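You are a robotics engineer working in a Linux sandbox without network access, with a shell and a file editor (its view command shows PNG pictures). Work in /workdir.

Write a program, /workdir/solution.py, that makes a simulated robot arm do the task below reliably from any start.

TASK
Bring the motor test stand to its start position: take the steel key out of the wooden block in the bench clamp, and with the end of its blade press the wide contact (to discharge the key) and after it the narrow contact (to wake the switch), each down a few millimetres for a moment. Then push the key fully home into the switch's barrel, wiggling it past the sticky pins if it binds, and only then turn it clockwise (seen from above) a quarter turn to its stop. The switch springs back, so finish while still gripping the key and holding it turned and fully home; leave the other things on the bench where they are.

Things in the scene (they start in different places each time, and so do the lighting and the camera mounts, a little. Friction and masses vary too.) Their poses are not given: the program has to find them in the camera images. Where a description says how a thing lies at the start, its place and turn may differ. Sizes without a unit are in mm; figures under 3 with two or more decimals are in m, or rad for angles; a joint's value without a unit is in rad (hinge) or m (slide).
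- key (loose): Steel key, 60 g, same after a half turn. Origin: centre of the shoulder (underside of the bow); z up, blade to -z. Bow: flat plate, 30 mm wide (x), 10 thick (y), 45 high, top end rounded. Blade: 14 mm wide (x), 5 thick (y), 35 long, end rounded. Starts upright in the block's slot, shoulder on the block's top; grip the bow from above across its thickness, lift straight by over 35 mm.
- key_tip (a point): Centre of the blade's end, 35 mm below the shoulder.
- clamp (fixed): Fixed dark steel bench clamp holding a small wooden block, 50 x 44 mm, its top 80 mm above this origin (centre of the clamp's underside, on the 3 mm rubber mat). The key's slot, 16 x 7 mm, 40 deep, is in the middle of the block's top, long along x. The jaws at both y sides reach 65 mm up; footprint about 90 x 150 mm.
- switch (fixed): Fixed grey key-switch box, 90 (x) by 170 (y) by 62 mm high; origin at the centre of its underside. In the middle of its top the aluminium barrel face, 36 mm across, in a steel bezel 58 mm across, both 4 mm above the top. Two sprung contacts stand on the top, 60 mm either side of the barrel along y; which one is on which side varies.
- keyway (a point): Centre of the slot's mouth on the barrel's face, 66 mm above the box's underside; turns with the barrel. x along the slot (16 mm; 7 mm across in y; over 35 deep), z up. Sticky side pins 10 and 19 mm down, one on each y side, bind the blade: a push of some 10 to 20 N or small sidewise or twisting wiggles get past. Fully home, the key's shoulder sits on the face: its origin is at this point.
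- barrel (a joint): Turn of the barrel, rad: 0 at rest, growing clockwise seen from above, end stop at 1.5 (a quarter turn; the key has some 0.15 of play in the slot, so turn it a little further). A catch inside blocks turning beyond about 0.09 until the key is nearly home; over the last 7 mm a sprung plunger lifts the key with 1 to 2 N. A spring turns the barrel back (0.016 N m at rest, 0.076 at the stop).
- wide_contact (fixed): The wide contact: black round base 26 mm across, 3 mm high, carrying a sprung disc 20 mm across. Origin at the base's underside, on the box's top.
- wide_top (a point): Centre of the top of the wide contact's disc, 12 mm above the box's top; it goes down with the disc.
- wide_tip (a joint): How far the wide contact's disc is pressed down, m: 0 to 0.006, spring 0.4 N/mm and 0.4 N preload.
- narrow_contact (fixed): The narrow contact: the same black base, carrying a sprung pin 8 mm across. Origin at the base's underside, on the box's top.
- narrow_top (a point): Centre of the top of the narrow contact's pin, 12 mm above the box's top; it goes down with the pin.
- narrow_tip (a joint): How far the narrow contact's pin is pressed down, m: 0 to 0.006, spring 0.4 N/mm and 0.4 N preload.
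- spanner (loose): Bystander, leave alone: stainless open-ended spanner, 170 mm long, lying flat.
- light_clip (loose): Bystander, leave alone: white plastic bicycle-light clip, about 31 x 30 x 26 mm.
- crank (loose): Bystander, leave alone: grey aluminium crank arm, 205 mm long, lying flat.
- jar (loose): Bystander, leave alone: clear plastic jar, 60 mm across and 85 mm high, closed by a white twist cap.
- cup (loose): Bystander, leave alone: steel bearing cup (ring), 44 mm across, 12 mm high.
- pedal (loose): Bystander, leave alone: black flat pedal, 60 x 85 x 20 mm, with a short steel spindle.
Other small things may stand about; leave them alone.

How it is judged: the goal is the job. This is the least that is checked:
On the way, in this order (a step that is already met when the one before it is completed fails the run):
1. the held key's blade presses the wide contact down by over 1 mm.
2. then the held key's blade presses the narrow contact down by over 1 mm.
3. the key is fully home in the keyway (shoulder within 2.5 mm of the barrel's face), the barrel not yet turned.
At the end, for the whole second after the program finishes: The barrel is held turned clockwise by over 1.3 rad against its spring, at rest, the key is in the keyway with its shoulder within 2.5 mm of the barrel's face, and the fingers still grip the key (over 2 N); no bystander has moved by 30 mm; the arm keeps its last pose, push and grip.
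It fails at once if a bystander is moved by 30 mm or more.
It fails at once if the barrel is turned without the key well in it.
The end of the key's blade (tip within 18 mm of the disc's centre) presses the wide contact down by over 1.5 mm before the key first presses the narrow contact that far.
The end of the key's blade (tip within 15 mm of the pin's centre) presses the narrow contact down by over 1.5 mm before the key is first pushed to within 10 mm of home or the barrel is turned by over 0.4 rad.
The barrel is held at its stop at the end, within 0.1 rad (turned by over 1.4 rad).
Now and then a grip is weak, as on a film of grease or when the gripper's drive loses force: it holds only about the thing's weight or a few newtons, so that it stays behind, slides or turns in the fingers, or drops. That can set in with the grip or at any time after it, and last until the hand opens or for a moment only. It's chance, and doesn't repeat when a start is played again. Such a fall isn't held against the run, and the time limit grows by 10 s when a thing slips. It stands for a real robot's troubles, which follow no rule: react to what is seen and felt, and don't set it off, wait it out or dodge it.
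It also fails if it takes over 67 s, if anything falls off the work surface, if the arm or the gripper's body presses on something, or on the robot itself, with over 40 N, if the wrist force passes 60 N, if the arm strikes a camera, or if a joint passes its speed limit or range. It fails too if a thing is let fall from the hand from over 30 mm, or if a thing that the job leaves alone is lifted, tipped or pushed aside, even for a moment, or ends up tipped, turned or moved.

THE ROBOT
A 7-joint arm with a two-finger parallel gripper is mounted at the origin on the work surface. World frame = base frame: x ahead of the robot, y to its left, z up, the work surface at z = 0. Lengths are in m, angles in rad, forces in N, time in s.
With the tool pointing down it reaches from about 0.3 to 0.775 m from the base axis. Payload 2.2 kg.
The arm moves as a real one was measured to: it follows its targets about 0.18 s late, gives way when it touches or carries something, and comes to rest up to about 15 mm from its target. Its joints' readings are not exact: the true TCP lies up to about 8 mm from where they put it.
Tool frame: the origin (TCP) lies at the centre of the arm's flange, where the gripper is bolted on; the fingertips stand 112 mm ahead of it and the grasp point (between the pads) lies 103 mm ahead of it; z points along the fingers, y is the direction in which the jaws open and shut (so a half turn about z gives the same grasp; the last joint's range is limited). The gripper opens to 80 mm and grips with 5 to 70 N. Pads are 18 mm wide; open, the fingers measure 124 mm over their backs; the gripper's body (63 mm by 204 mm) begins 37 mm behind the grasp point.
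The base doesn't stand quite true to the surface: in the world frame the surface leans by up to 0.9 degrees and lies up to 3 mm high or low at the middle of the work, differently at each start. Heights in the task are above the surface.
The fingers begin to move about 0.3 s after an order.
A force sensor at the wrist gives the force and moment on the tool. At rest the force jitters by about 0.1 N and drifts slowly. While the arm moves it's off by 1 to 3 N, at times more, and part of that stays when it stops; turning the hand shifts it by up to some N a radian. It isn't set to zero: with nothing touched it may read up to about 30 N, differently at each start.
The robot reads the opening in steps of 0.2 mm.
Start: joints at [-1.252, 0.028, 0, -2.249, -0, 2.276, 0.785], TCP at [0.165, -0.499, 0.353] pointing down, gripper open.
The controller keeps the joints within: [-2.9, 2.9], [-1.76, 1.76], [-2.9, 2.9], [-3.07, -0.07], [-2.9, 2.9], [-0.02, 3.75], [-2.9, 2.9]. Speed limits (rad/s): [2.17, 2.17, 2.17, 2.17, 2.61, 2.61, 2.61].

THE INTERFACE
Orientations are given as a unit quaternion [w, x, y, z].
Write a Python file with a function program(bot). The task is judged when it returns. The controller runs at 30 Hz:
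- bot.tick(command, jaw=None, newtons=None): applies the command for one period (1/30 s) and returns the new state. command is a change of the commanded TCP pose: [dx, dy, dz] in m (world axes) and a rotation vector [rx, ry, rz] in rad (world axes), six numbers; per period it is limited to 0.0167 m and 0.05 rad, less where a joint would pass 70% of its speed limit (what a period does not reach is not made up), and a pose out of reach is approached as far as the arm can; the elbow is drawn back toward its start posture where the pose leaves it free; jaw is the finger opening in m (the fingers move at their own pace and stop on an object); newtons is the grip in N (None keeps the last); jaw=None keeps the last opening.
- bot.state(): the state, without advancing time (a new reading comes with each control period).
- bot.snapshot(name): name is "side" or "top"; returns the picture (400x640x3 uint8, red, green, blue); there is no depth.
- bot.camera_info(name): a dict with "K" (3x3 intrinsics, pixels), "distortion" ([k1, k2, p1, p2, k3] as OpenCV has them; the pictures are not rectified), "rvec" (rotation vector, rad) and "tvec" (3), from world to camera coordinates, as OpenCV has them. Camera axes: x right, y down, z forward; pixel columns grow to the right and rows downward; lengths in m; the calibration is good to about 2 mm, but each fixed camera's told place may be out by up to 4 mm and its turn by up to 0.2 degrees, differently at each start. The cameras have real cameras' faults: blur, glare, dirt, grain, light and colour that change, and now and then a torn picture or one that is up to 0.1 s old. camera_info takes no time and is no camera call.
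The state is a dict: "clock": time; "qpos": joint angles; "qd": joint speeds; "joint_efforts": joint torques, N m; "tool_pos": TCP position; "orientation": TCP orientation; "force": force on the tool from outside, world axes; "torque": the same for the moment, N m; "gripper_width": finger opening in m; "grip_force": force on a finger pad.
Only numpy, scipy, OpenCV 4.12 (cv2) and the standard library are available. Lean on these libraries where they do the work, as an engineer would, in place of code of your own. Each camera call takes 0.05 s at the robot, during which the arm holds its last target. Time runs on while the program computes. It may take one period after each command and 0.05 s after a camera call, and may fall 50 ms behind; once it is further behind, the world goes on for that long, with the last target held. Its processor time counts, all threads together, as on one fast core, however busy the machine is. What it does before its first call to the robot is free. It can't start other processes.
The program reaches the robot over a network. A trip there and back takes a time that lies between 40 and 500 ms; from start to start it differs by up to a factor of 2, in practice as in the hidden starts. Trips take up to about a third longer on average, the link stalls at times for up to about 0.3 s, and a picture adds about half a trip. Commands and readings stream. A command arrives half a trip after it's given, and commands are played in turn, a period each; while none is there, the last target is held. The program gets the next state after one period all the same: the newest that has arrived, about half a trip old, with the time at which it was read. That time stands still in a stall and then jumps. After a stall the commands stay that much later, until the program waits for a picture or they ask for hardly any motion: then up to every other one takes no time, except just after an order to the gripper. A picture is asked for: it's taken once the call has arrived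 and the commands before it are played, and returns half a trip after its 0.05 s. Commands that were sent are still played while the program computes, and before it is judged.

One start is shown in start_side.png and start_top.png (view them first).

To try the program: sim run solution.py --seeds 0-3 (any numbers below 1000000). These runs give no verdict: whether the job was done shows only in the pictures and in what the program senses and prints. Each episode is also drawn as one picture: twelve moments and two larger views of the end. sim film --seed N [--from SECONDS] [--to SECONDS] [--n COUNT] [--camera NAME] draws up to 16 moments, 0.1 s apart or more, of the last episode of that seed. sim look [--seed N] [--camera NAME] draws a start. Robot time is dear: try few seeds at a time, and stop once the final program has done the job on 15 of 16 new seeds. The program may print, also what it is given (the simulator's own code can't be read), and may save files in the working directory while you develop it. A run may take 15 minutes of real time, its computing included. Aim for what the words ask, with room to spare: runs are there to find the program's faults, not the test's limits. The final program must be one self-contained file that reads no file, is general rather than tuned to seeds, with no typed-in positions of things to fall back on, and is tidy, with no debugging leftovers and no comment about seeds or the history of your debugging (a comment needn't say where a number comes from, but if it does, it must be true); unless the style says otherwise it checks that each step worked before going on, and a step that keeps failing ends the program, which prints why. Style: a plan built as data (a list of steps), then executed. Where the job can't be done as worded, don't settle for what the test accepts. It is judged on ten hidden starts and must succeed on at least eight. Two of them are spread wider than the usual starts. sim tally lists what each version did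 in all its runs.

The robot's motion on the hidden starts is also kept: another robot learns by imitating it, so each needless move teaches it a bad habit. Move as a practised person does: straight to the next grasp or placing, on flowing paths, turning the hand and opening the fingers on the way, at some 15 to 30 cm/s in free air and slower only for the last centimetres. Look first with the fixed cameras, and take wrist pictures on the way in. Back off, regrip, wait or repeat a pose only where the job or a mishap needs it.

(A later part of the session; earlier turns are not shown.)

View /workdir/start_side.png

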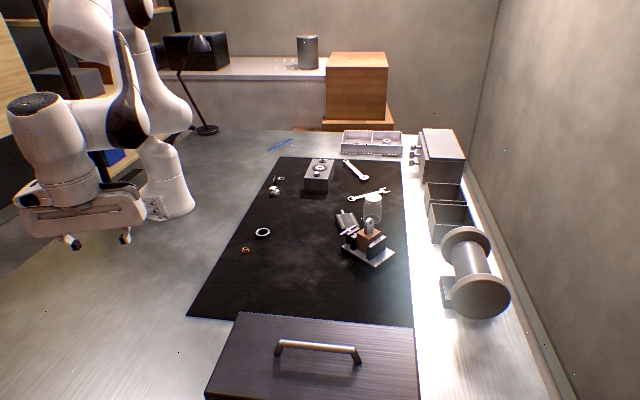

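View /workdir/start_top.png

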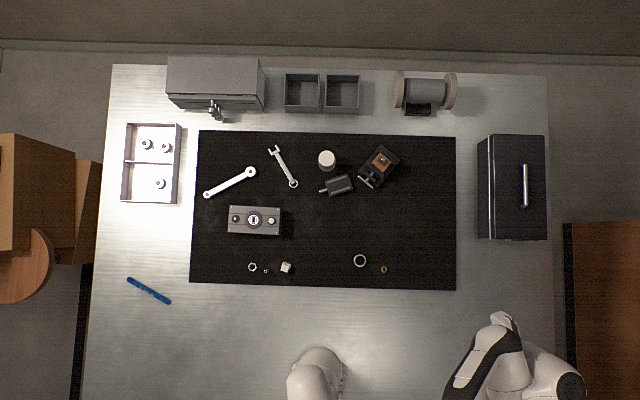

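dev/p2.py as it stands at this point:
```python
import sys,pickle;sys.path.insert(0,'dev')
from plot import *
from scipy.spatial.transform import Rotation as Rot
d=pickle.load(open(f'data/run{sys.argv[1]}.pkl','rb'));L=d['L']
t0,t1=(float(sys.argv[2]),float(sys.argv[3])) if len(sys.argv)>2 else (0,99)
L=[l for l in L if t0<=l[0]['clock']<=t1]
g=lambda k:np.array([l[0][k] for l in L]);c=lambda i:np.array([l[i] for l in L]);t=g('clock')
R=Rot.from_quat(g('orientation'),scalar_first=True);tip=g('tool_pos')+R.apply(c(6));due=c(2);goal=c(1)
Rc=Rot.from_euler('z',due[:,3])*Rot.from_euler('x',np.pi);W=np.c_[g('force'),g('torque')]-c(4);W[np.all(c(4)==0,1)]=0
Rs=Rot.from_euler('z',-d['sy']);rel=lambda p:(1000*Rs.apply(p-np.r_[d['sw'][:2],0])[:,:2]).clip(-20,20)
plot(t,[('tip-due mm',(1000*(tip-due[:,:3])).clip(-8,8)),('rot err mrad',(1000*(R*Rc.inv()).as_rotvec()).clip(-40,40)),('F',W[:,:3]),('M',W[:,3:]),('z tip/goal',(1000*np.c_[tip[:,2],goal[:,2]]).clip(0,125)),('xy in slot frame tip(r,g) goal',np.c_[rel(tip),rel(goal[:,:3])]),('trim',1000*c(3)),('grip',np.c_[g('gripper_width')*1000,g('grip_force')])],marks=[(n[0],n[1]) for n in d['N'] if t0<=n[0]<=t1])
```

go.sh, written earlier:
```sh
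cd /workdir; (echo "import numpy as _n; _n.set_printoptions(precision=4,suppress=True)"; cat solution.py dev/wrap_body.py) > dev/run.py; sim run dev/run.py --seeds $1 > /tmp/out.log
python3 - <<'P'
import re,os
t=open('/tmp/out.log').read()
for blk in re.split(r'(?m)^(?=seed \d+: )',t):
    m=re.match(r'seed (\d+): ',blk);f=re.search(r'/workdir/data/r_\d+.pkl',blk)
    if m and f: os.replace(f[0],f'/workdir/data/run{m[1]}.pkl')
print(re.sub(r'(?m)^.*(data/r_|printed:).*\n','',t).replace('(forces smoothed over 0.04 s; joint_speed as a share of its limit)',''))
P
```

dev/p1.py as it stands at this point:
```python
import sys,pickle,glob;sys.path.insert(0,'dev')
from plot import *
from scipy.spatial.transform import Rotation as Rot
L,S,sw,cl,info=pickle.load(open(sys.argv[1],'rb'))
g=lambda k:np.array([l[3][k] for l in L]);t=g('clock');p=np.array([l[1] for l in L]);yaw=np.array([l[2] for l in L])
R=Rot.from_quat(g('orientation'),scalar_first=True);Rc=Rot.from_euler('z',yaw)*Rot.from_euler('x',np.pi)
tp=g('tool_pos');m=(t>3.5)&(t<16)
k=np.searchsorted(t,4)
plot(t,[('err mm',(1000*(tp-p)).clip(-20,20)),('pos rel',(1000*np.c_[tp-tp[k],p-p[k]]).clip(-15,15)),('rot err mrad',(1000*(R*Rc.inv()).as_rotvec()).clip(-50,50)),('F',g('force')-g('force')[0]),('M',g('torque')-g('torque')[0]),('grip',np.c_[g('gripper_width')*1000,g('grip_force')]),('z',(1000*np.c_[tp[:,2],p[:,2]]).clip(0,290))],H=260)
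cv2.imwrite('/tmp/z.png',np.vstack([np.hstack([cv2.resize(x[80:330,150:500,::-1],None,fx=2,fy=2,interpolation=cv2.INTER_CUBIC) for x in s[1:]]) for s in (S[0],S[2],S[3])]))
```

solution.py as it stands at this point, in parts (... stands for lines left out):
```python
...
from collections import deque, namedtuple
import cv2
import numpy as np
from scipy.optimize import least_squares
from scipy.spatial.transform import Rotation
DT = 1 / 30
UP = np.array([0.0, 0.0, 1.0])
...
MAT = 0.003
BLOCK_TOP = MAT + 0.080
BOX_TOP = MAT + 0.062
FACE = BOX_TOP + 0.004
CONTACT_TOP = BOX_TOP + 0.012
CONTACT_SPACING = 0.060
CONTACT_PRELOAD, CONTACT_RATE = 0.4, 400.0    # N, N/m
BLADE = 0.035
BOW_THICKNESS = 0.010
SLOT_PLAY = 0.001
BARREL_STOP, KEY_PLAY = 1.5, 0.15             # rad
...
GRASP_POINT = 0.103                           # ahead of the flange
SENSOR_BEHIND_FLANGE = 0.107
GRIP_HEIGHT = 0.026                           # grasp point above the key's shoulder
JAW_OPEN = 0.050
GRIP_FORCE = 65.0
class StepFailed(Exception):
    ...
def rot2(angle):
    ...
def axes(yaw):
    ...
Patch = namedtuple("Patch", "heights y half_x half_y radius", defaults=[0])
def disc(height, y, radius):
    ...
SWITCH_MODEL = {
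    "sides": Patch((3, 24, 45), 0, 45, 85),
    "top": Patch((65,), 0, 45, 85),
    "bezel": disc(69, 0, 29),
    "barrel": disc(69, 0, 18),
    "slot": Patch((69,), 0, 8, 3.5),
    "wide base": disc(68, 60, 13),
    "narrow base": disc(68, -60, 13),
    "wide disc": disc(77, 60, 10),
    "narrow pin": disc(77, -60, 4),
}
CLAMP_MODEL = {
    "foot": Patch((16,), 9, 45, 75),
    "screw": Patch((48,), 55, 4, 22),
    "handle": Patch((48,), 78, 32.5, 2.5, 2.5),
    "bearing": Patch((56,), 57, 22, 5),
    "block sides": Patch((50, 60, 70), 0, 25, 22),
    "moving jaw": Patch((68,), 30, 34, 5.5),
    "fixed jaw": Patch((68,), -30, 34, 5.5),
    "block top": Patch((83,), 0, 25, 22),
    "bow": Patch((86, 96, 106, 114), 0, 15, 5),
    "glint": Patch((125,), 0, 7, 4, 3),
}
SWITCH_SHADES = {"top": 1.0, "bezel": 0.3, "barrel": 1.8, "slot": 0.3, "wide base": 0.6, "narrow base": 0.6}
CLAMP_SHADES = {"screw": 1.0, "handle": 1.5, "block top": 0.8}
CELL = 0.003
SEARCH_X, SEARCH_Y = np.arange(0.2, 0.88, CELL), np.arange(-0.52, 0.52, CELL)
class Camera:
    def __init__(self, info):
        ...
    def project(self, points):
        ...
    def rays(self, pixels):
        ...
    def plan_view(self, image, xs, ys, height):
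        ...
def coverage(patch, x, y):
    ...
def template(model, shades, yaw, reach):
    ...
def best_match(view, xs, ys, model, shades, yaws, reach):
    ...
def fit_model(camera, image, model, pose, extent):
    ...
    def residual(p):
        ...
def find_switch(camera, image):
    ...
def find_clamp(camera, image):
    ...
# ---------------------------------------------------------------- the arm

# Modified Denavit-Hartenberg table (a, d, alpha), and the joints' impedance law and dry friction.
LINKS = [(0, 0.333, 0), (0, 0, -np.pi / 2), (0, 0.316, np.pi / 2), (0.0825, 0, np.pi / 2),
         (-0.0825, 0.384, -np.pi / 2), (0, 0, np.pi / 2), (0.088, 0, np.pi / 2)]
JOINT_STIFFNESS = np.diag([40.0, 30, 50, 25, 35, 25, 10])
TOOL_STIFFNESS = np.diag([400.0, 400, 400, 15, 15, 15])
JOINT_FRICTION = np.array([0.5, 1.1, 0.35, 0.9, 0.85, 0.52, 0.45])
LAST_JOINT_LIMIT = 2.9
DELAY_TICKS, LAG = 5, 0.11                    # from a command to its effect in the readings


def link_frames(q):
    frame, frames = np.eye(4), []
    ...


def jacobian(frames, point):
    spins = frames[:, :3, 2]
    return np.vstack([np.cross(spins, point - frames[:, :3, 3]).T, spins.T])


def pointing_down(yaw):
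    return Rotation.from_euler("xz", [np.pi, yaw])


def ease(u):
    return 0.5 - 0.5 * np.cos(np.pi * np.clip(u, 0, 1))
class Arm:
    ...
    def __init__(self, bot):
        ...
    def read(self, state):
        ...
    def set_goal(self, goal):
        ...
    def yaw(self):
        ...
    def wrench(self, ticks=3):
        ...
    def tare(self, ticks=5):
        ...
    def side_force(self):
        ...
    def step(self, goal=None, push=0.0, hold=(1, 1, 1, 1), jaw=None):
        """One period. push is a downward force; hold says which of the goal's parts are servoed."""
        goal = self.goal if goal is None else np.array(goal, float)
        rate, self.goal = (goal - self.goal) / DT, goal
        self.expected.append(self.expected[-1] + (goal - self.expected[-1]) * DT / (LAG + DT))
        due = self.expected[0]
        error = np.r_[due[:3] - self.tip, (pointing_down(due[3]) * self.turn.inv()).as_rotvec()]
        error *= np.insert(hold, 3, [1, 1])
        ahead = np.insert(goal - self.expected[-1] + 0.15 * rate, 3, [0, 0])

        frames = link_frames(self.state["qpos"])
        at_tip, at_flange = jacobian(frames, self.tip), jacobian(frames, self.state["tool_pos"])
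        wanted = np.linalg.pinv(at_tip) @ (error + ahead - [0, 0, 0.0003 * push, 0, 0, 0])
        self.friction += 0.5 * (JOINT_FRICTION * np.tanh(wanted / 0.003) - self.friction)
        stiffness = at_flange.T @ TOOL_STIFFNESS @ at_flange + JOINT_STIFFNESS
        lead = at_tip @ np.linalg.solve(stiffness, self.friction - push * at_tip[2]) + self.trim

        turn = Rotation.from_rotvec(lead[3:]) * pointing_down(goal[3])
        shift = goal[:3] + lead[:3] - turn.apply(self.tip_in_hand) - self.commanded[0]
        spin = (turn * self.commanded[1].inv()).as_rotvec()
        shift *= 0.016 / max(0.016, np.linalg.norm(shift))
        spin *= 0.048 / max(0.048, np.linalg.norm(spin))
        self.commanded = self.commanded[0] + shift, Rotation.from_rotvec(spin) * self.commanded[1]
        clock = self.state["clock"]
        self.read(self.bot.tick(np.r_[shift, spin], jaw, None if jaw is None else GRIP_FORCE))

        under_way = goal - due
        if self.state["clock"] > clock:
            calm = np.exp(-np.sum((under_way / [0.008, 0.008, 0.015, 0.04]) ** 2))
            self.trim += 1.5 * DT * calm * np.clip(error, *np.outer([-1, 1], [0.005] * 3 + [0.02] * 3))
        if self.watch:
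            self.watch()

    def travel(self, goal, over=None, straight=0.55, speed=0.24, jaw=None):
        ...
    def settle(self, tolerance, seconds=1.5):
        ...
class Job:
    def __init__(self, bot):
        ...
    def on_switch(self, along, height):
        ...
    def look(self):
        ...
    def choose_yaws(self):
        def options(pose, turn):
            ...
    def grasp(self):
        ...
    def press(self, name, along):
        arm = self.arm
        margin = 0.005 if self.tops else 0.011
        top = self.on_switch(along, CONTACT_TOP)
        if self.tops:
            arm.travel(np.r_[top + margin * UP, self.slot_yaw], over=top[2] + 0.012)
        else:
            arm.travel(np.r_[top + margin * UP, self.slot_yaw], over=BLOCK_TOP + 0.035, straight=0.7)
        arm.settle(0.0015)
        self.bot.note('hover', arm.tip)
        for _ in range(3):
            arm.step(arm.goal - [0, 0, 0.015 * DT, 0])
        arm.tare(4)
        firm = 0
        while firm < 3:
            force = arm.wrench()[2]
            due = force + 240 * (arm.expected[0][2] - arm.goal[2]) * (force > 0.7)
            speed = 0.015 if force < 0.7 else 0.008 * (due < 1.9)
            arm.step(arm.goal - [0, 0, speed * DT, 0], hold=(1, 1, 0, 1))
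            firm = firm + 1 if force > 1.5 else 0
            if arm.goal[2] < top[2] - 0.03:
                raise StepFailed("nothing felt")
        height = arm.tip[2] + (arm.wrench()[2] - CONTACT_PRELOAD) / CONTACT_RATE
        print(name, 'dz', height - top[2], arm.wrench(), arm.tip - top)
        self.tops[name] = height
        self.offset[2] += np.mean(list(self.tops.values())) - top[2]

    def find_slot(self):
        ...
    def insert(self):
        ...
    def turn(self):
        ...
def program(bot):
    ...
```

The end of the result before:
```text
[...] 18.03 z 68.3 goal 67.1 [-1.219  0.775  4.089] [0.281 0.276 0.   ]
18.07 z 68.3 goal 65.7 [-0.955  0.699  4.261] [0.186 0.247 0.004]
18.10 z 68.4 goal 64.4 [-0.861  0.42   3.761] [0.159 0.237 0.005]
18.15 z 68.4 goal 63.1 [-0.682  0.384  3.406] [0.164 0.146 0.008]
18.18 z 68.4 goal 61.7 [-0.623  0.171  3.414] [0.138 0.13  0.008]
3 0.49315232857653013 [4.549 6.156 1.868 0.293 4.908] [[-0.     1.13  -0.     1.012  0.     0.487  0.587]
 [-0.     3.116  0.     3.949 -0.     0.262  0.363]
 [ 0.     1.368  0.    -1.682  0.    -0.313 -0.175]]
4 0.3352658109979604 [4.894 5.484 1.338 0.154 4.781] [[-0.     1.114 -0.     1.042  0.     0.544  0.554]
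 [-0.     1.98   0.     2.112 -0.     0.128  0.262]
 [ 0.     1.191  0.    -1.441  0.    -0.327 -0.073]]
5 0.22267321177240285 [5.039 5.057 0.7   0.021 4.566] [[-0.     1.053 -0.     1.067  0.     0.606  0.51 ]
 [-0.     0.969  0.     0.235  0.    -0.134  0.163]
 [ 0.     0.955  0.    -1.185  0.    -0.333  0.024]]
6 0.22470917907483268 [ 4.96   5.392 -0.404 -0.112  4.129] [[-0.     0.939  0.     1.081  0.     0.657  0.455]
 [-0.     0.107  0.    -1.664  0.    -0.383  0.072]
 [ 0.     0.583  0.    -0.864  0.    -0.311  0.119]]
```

```bash
cd /workdir; python3 - <<'E'
s=open('solution.py').read()
s=s.replace("""JOINT_FRICTION =""","""JOINT_DAMPING = np.diag([4.0, 6, 5, 5, 3, 2, 1])
TOOL_DAMPING = np.diag([37.0, 37, 37, 2, 2, 2])
POINT_MASSES = {3: 5.0, 4: 5.2, 6: 1.0}       # kg, at the origins of these links
JOINT_FRICTION =""")
s=s.replace("""        wanted = np.linalg.pinv(at_tip) @ (""","""        to_joints = np.linalg.pinv(at_tip)
        wanted = to_joints @ (""")
s=s.replace("""        lead = at_tip @ np.linalg.solve(stiffness, self.friction - push * at_tip[2]) + self.trim
""","""        damping = at_flange.T @ TOOL_DAMPING @ at_flange + JOINT_DAMPING
        latest = np.insert(np.array(self.expected)[-3:], [3, 3], 0, axis=1) @ to_joints.T
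        speed, acceleration = (latest[2] - latest[1]) / DT, np.diff(latest, 2, axis=0)[0] / DT ** 2
        torque = inertia(frames) @ acceleration + (damping - LAG * stiffness) @ speed
        lead = at_tip @ np.linalg.solve(stiffness, torque + self.friction - push * at_tip[2]) + self.trim
""")
s=s.replace("""def pointing_down""","""def inertia(frames):
    total = 0.05 * np.eye(7)
    for link, mass in POINT_MASSES.items():
        moves = jacobian(frames, frames[link, :3, 3])[:3] * (np.arange(7) < link)
        total += mass * moves.T @ moves
    return total


def pointing_down""")
s=s.replace("""        height = arm.tip[2] + (arm.wrench()[2] - CONTACT_PRELOAD) / CONTACT_RATE
        print(name, 'dz', height - top[2], arm.wrench(), arm.tip - top)""","""        print(name, 'dz %.4f travel %.4f' % (height - top[2], height - arm.tip[2]), arm.wrench(), arm.tip - top)""")
s=s.replace("""            firm = firm + 1 if force > 1.5 else 0
""","""            firm = firm + 1 if force > 1.5 else 0
            if arm.wrench(2)[2] < 0.55:
                height = arm.tip[2] + 0.0003
""")
s=s.replace("self.offset[2] += np.mean(list(self.tops.values())) - top[2]","self.offset[2] += np.mean(list(self.tops.values())) - top[2]")
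open('solution.py','w').write(s)
E
bash dev/go.sh 1-3; python3 dev/p2.py 1
```

View /tmp/p.png

```text
seed 1: ran (29.02 s, 0.23 s of it while the program computed)
  peaks : {'wrist_N': 8.17, 'joint_speed': 0.26}
    grasp -0.01151825487907618 [ 0.0037 -0.0112 -0.001 ] -1.9128910792898592
    wide dz 0.0001 travel 0.0031 [ 0.0375  0.3839  1.9464  0.0854  0.0409 -0.001 ] [ 0.0013 -0.0002 -0.0031]
    narrow dz -0.0000 travel 0.0027 [-0.2823  0.2112  2.3174  0.1104  0.0708  0.0019] [ 0.0004  0.0002 -0.0027]
    face -0.0005631165415844602
    Traceback (most recent call last):
      File "/workdir/dev/run.py", line 532, in program
        try:_program(b)
            ~~~~~~~~^^^
      File "/workdir/dev/run.py", line 510, in program
        action(*args)
        ~~~~~~^^^^^^^
      File "/workdir/dev/run.py", line 461, in find_slot
        raise StepFailed("no slot")
    program.StepFailed: no slot
    
seed 2: ran (27.39 s, 0.24 s of it while the program computed)
  peaks : {'wrist_N': 12.29, 'joint_speed': 0.43}
    grasp 0.0027613441069718925 [-0.0007 -0.0027 -0.0006] 0.05928739017071916
    wide dz 0.0018 travel 0.0022 [ 0.1495  0.1068  1.5879  0.039   0.0158 -0.0017] [ 0.001   0.0006 -0.0004]
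    narrow dz -0.0014 travel 0.0027 [-0.4351  0.2995  1.6141  0.0423  0.0183 -0.0001] [ 0.0009  0.0005 -0.0041]
    face -1.71746554170904e-05
    slot at 0.0019208789998493392 -0.0037604216156078077
    home 0.034671764277897615 [-2.0955 -0.9759  8.741  -0.2124  0.5265 -0.0029]
    turned 1.7519483104455595 [-3.6385 -1.0935 12.0207 -0.1153  0.5841  0.5042] 0.03479433951249211 0.009688 0.007366206302779295
seed 3: ran (26.72 s, 0.14 s of it while the program computed)
  peaks : {'wrist_N': 11.06, 'joint_speed': 0.43}
    grasp 0.001991737407459115 [-0.0003  0.002  -0.0009] -0.476267296181148
    wide dz 0.0007 travel 0.0029 [-0.8709  0.4188  4.7707  0.1486  0.2361  0.0107] [ 0.002   0.0004 -0.0022]
    narrow dz -0.0071 travel 0.0006 [ 0.3196  1.2104  1.9058  0.386  -0.0513  0.0113] [-0.0003  0.0022 -0.0077]
    face 0.002591232071679203
    slot at 0.002022646263825817 -0.0032622557497215374
    home 0.0335558189283546 [-1.8061  1.6959  8.8601  0.3948  0.4329  0.0097]
    turned 1.743244099799612 [-0.9511  0.3773 11.136   0.2075  0.0454  0.4658] 0.03334717613966173 0.009688 2.3711571345855837
seed 1 drawn, picture: /workdir/pics/film_32_1.png
seed 2 drawn, picture: /workdir/pics/film_32_2.png
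seed 3 drawn, picture: /workdir/pics/film_32_3.png
3 run
```

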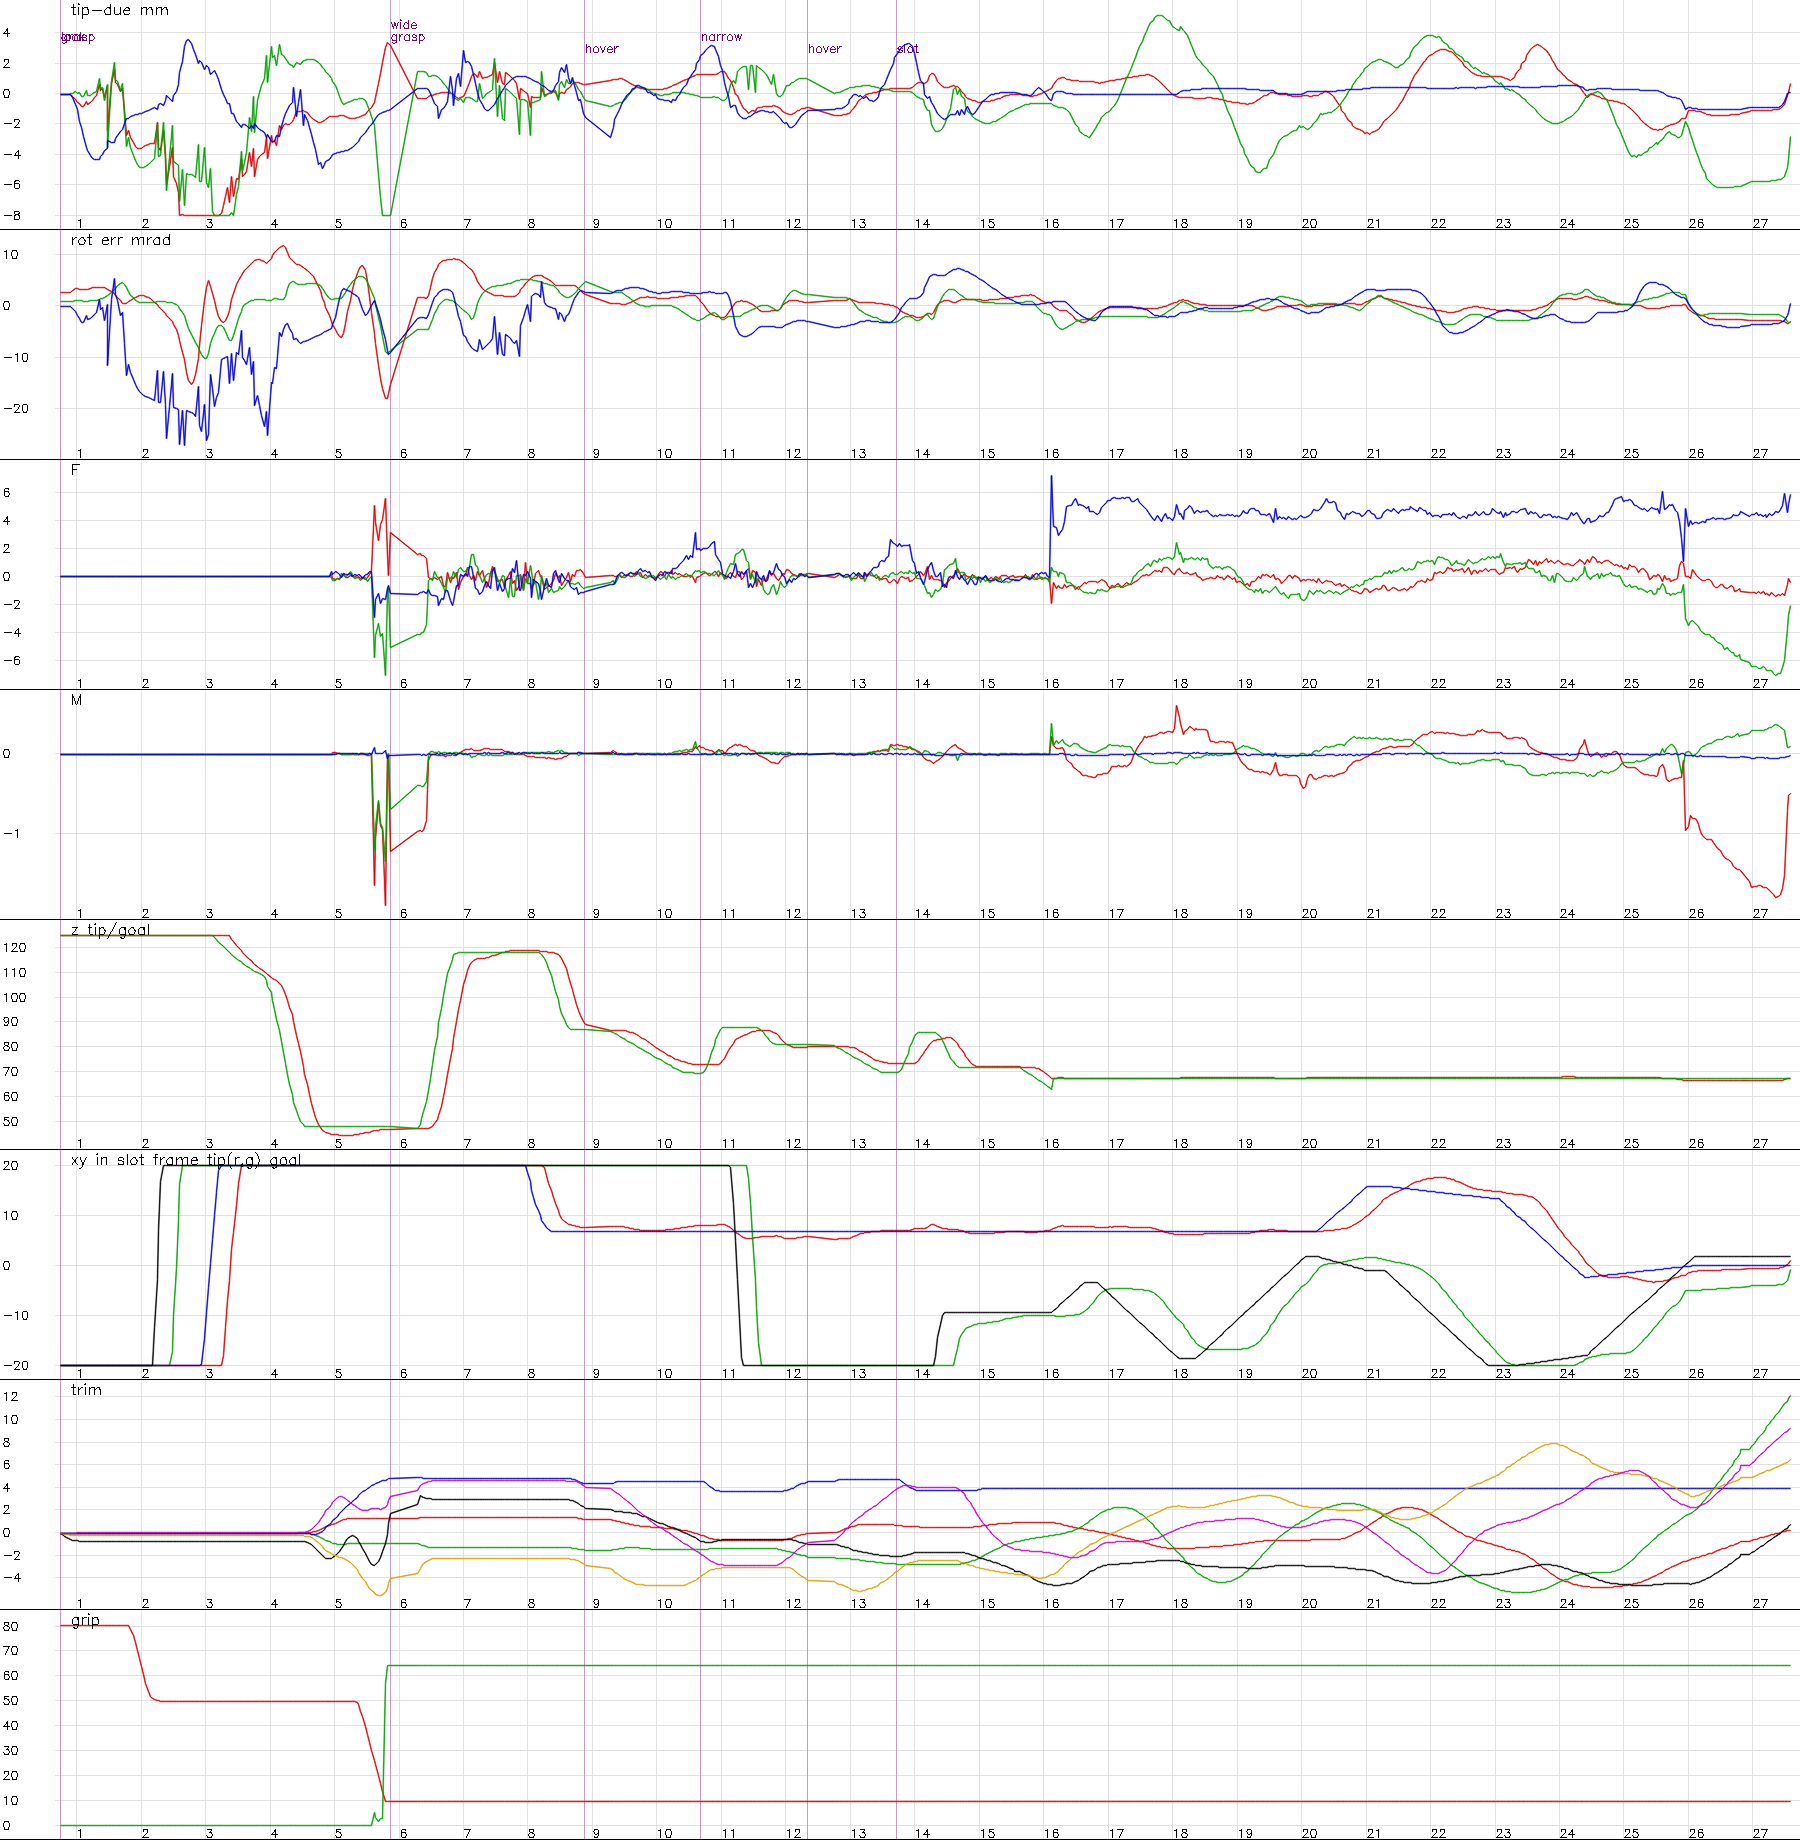

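```bash
cd /workdir; python3 dev/p2.py 3 10 30; bash dev/go.sh 4-9
cat > dev/side.py <<'E'
import sys,pickle;sys.path.insert(0,'.')
from solution import *
out=[]
for sd in sys.argv[1:]:
    d=pickle.load(open(f'data/run{sd}.pkl','rb'));cam=Camera(d['info']['side']);row=[]
    SS=[x for x in d['S'] if x[0]=='side'];bg=SS[0][4]
    SS=SS[1:4];SS=[SS[0],SS[1],SS[1][:4]+(bg,)]+[SS[-1]]
    for _,tag,_,s,im in SS:
        R=Rotation.from_quat(s['orientation'],scalar_first=True);tip=s['tool_pos']+R.apply([0,0,.164]);u,v=cam.project(tip+[0,0,.03]).astype(int)
        z=im[v-32:v+28,u-30:u+30,::-1].astype(float);z=(255*(z/np.percentile(z,99.5)).clip(0,1)**.7).astype('u1')
        z=cv2.resize(z,None,fx=6,fy=6,interpolation=cv2.INTER_CUBIC)
        for P in cam.project(tip+R.apply(np.array([[0,0,0],[7,0,-7],[-7,0,-7],[7,0,-35],[-7,0,-35],[15,0,-35],[-15,0,-35]])/1e3)):
            cv2.circle(z,tuple(((P-[u-30,v-32]+.5)*6).astype(int)),2,(0,0,255),-1)
        cv2.putText(z,sd+tag,(5,15),0,.5,(0,255,255));row.append(z)
    out.append(np.hstack(row))
cv2.imwrite('/tmp/z.png',np.vstack(out))
E
python3 dev/side.py 1 2 3 4 6
```

View /tmp/p.png

View /tmp/z.png

```text
seed 4: ran (26.45 s, 0.23 s of it while the program computed)
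  peaks : {'wrist_N': 8.91, 'joint_speed': 0.43}
    grasp 0.002982228433799438 [ 0.0008 -0.0033  0.0002] -0.5179295901698946
    wide dz -0.0008 travel 0.0032 [ 0.0305 -0.0485  1.9322 -0.0856 -0.026   0.0011] [ 0.0011  0.0001 -0.004 ]
    narrow dz -0.0009 travel 0.0022 [-0.4039 -0.1255  2.5325 -0.0036  0.0763 -0.0029] [ 0.0012  0.0002 -0.0031]
    face -0.00023087467632534886
    slot at -0.0007677046595455081 -0.002054228780086111
    home 0.03465713032483689 [-1.5251 -0.5534  7.1669 -0.1536  0.2807 -0.0019]
    turned 1.766490171722489 [-0.3536 -0.118   7.0172  0.0727 -0.1204  0.4421] 0.03459625695349294 0.009688 -0.12641195508435432
seed 5: ran (26.21 s, 0.3 s of it while the program computed)
  peaks : {'wrist_N': 8.02, 'joint_speed': 0.43}
    grasp 0.0013020490123490781 [ 0.001  -0.0013 -0.0002] -0.8315696510371943
    wide dz -0.0043 travel 0.0106 [-0.4852  0.0046  2.4685  0.0421  0.1028 -0.0069] [ 0.0004 -0.0002 -0.0149]
    narrow dz -0.0058 travel 0.0030 [ 0.1387  0.2132  1.5284  0.0352 -0.0384 -0.0035] [ 0.0002  0.0002 -0.0088]
    face -0.004617357827470303
    home 0.03890314495491787 [ 0.6265  1.2138  5.1944  0.3397 -0.2216 -0.0041]
    turned 1.2770460206172571 [ 1.6488  0.9827  3.6702  0.3047 -0.5294  0.3959] 0.03870939311508639 0.009688 -0.8423586963486922
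seed 6: ran (36.43 s, 0.26 s of it while the program computed)
  peaks : {'wrist_N': 13.58, 'joint_speed': 0.43}
    grasp -0.004681840653106339 [ 0.001  -0.0047 -0.0014] -0.2723530719607404
    wide dz -0.0015 travel 0.0027 [-0.3401 -0.678   5.7145 -0.1451  0.227  -0.0001] [ 0.0017  0.0004 -0.0042]
    narrow dz -0.0022 travel 0.0039 [-0.7436 -0.3142  3.1143 -0.0423  0.235   0.0016] [ 0.0005  0.     -0.0061]
    face 0.0013026467885522003
    slot at -0.011763455381599765 -0.004126764931217929
    home 0.03510042751313369 [-1.2163 -0.4045  6.879  -0.0438  0.3557  0.0011]
    turned 1.806349843832984 [-1.6748 -0.4167 10.576   0.0835  0.4328  0.4769] 0.03531474672133253 0.009688 -0.19915685821335394
seed 7: ran (28.33 s, 0.3 s of it while the program computed)
  peaks : {'wrist_N': 44.56, 'joint_speed': 0.47}
    grasp -0.00033542359375847983 [ 0.0002 -0.0005 -0.0016] 0.3568223930469981
    wide dz -0.0066 travel 0.0014 [-0.0946  0.0177  2.4897  0.0603  0.0718 -0.0046] [ 0.0008 -0.0004 -0.008 ]
    narrow dz -0.0064 travel 0.0005 [-1.5978  1.935   4.1547  0.4829  0.4253  0.0147] [-0.0003  0.0019 -0.0069]
    face 0.004725154656418706
    slot at 8.817323230443709e-05 -0.004275285674564237
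    home 0.03427973078856966 [ 4.4256 -9.0703  5.338  -2.91   -1.5207  0.1946]
    turned 1.757396234450459 [-5.5085  4.5456  9.0828  0.4326  0.5094  0.6039] 0.03305541886484428 0.009688 1.6767945978204737
seed 8: ran (22.92 s, 0.27 s of it while the program computed)
  peaks : {'wrist_N': 9.58, 'joint_speed': 0.43}
    grasp -0.0006834945511087292 [ 0.001  -0.0005  0.0003] 0.1433992079960625
    wide dz -0.0003 travel 0.0028 [-0.1008 -0.2817  2.2401 -0.0886  0.0067  0.0028] [ 0.0007 -0.0002 -0.0031]
    narrow dz -0.0008 travel 0.0020 [-0.3025  0.1379  1.863  -0.0389  0.0731 -0.0013] [ 0.0013  0.0012 -0.0028]
    face 4.357538821044005e-05
    slot at 0.000282610866797919 0.0028605505224531297
    home 0.034720778934836605 [-3.8901  0.2522  9.8374  0.1272  0.7922  0.0063]
    turned 1.73793070024711 [-0.9786  1.5153  6.9748  0.2617 -0.3473  0.4431] 0.034594929815298686 0.009688 2.694929098827867
seed 9: ran (26.52 s, 0.22 s of it while the program computed)
  peaks : {'wrist_N': 11.67, 'joint_speed': 0.43}
    grasp -0.0018676935854194116 [ 0.0017 -0.0011 -0.0007] -0.05944857600843097
    wide dz 0.0030 travel 0.0031 [-0.3998  0.0839  4.2224  0.0867  0.1048  0.0005] [ 0.0011 -0.     -0.0001]
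    narrow dz 0.0008 travel 0.0028 [ 0.1373  0.1495  1.5877  0.0453 -0.0006  0.0014] [ 0.0001  0.0007 -0.0019]
    face -0.001161814035972139
    slot at -0.0013121529917213815 -0.002283361546196849
    home 0.03412902086511532 [-1.7029  0.6851  9.0658  0.161   0.533  -0.0017]
    turned 1.740798880342476 [-1.2613  0.8957 11.6583  0.0883  0.2328  0.4271] 0.03416514647266364 0.009688 1.439037841065176
seed 4 drawn, picture: /workdir/pics/film_38_4.png
seed 5 drawn, picture: /workdir/pics/film_38_5.png
seed 6 drawn, picture: /workdir/pics/film_38_6.png
seed 7 drawn, picture: /workdir/pics/film_38_7.png
seed 8 drawn, picture: /workdir/pics/film_38_8.png
seed 9 drawn, picture: /workdir/pics/film_38_9.png
6 run
```

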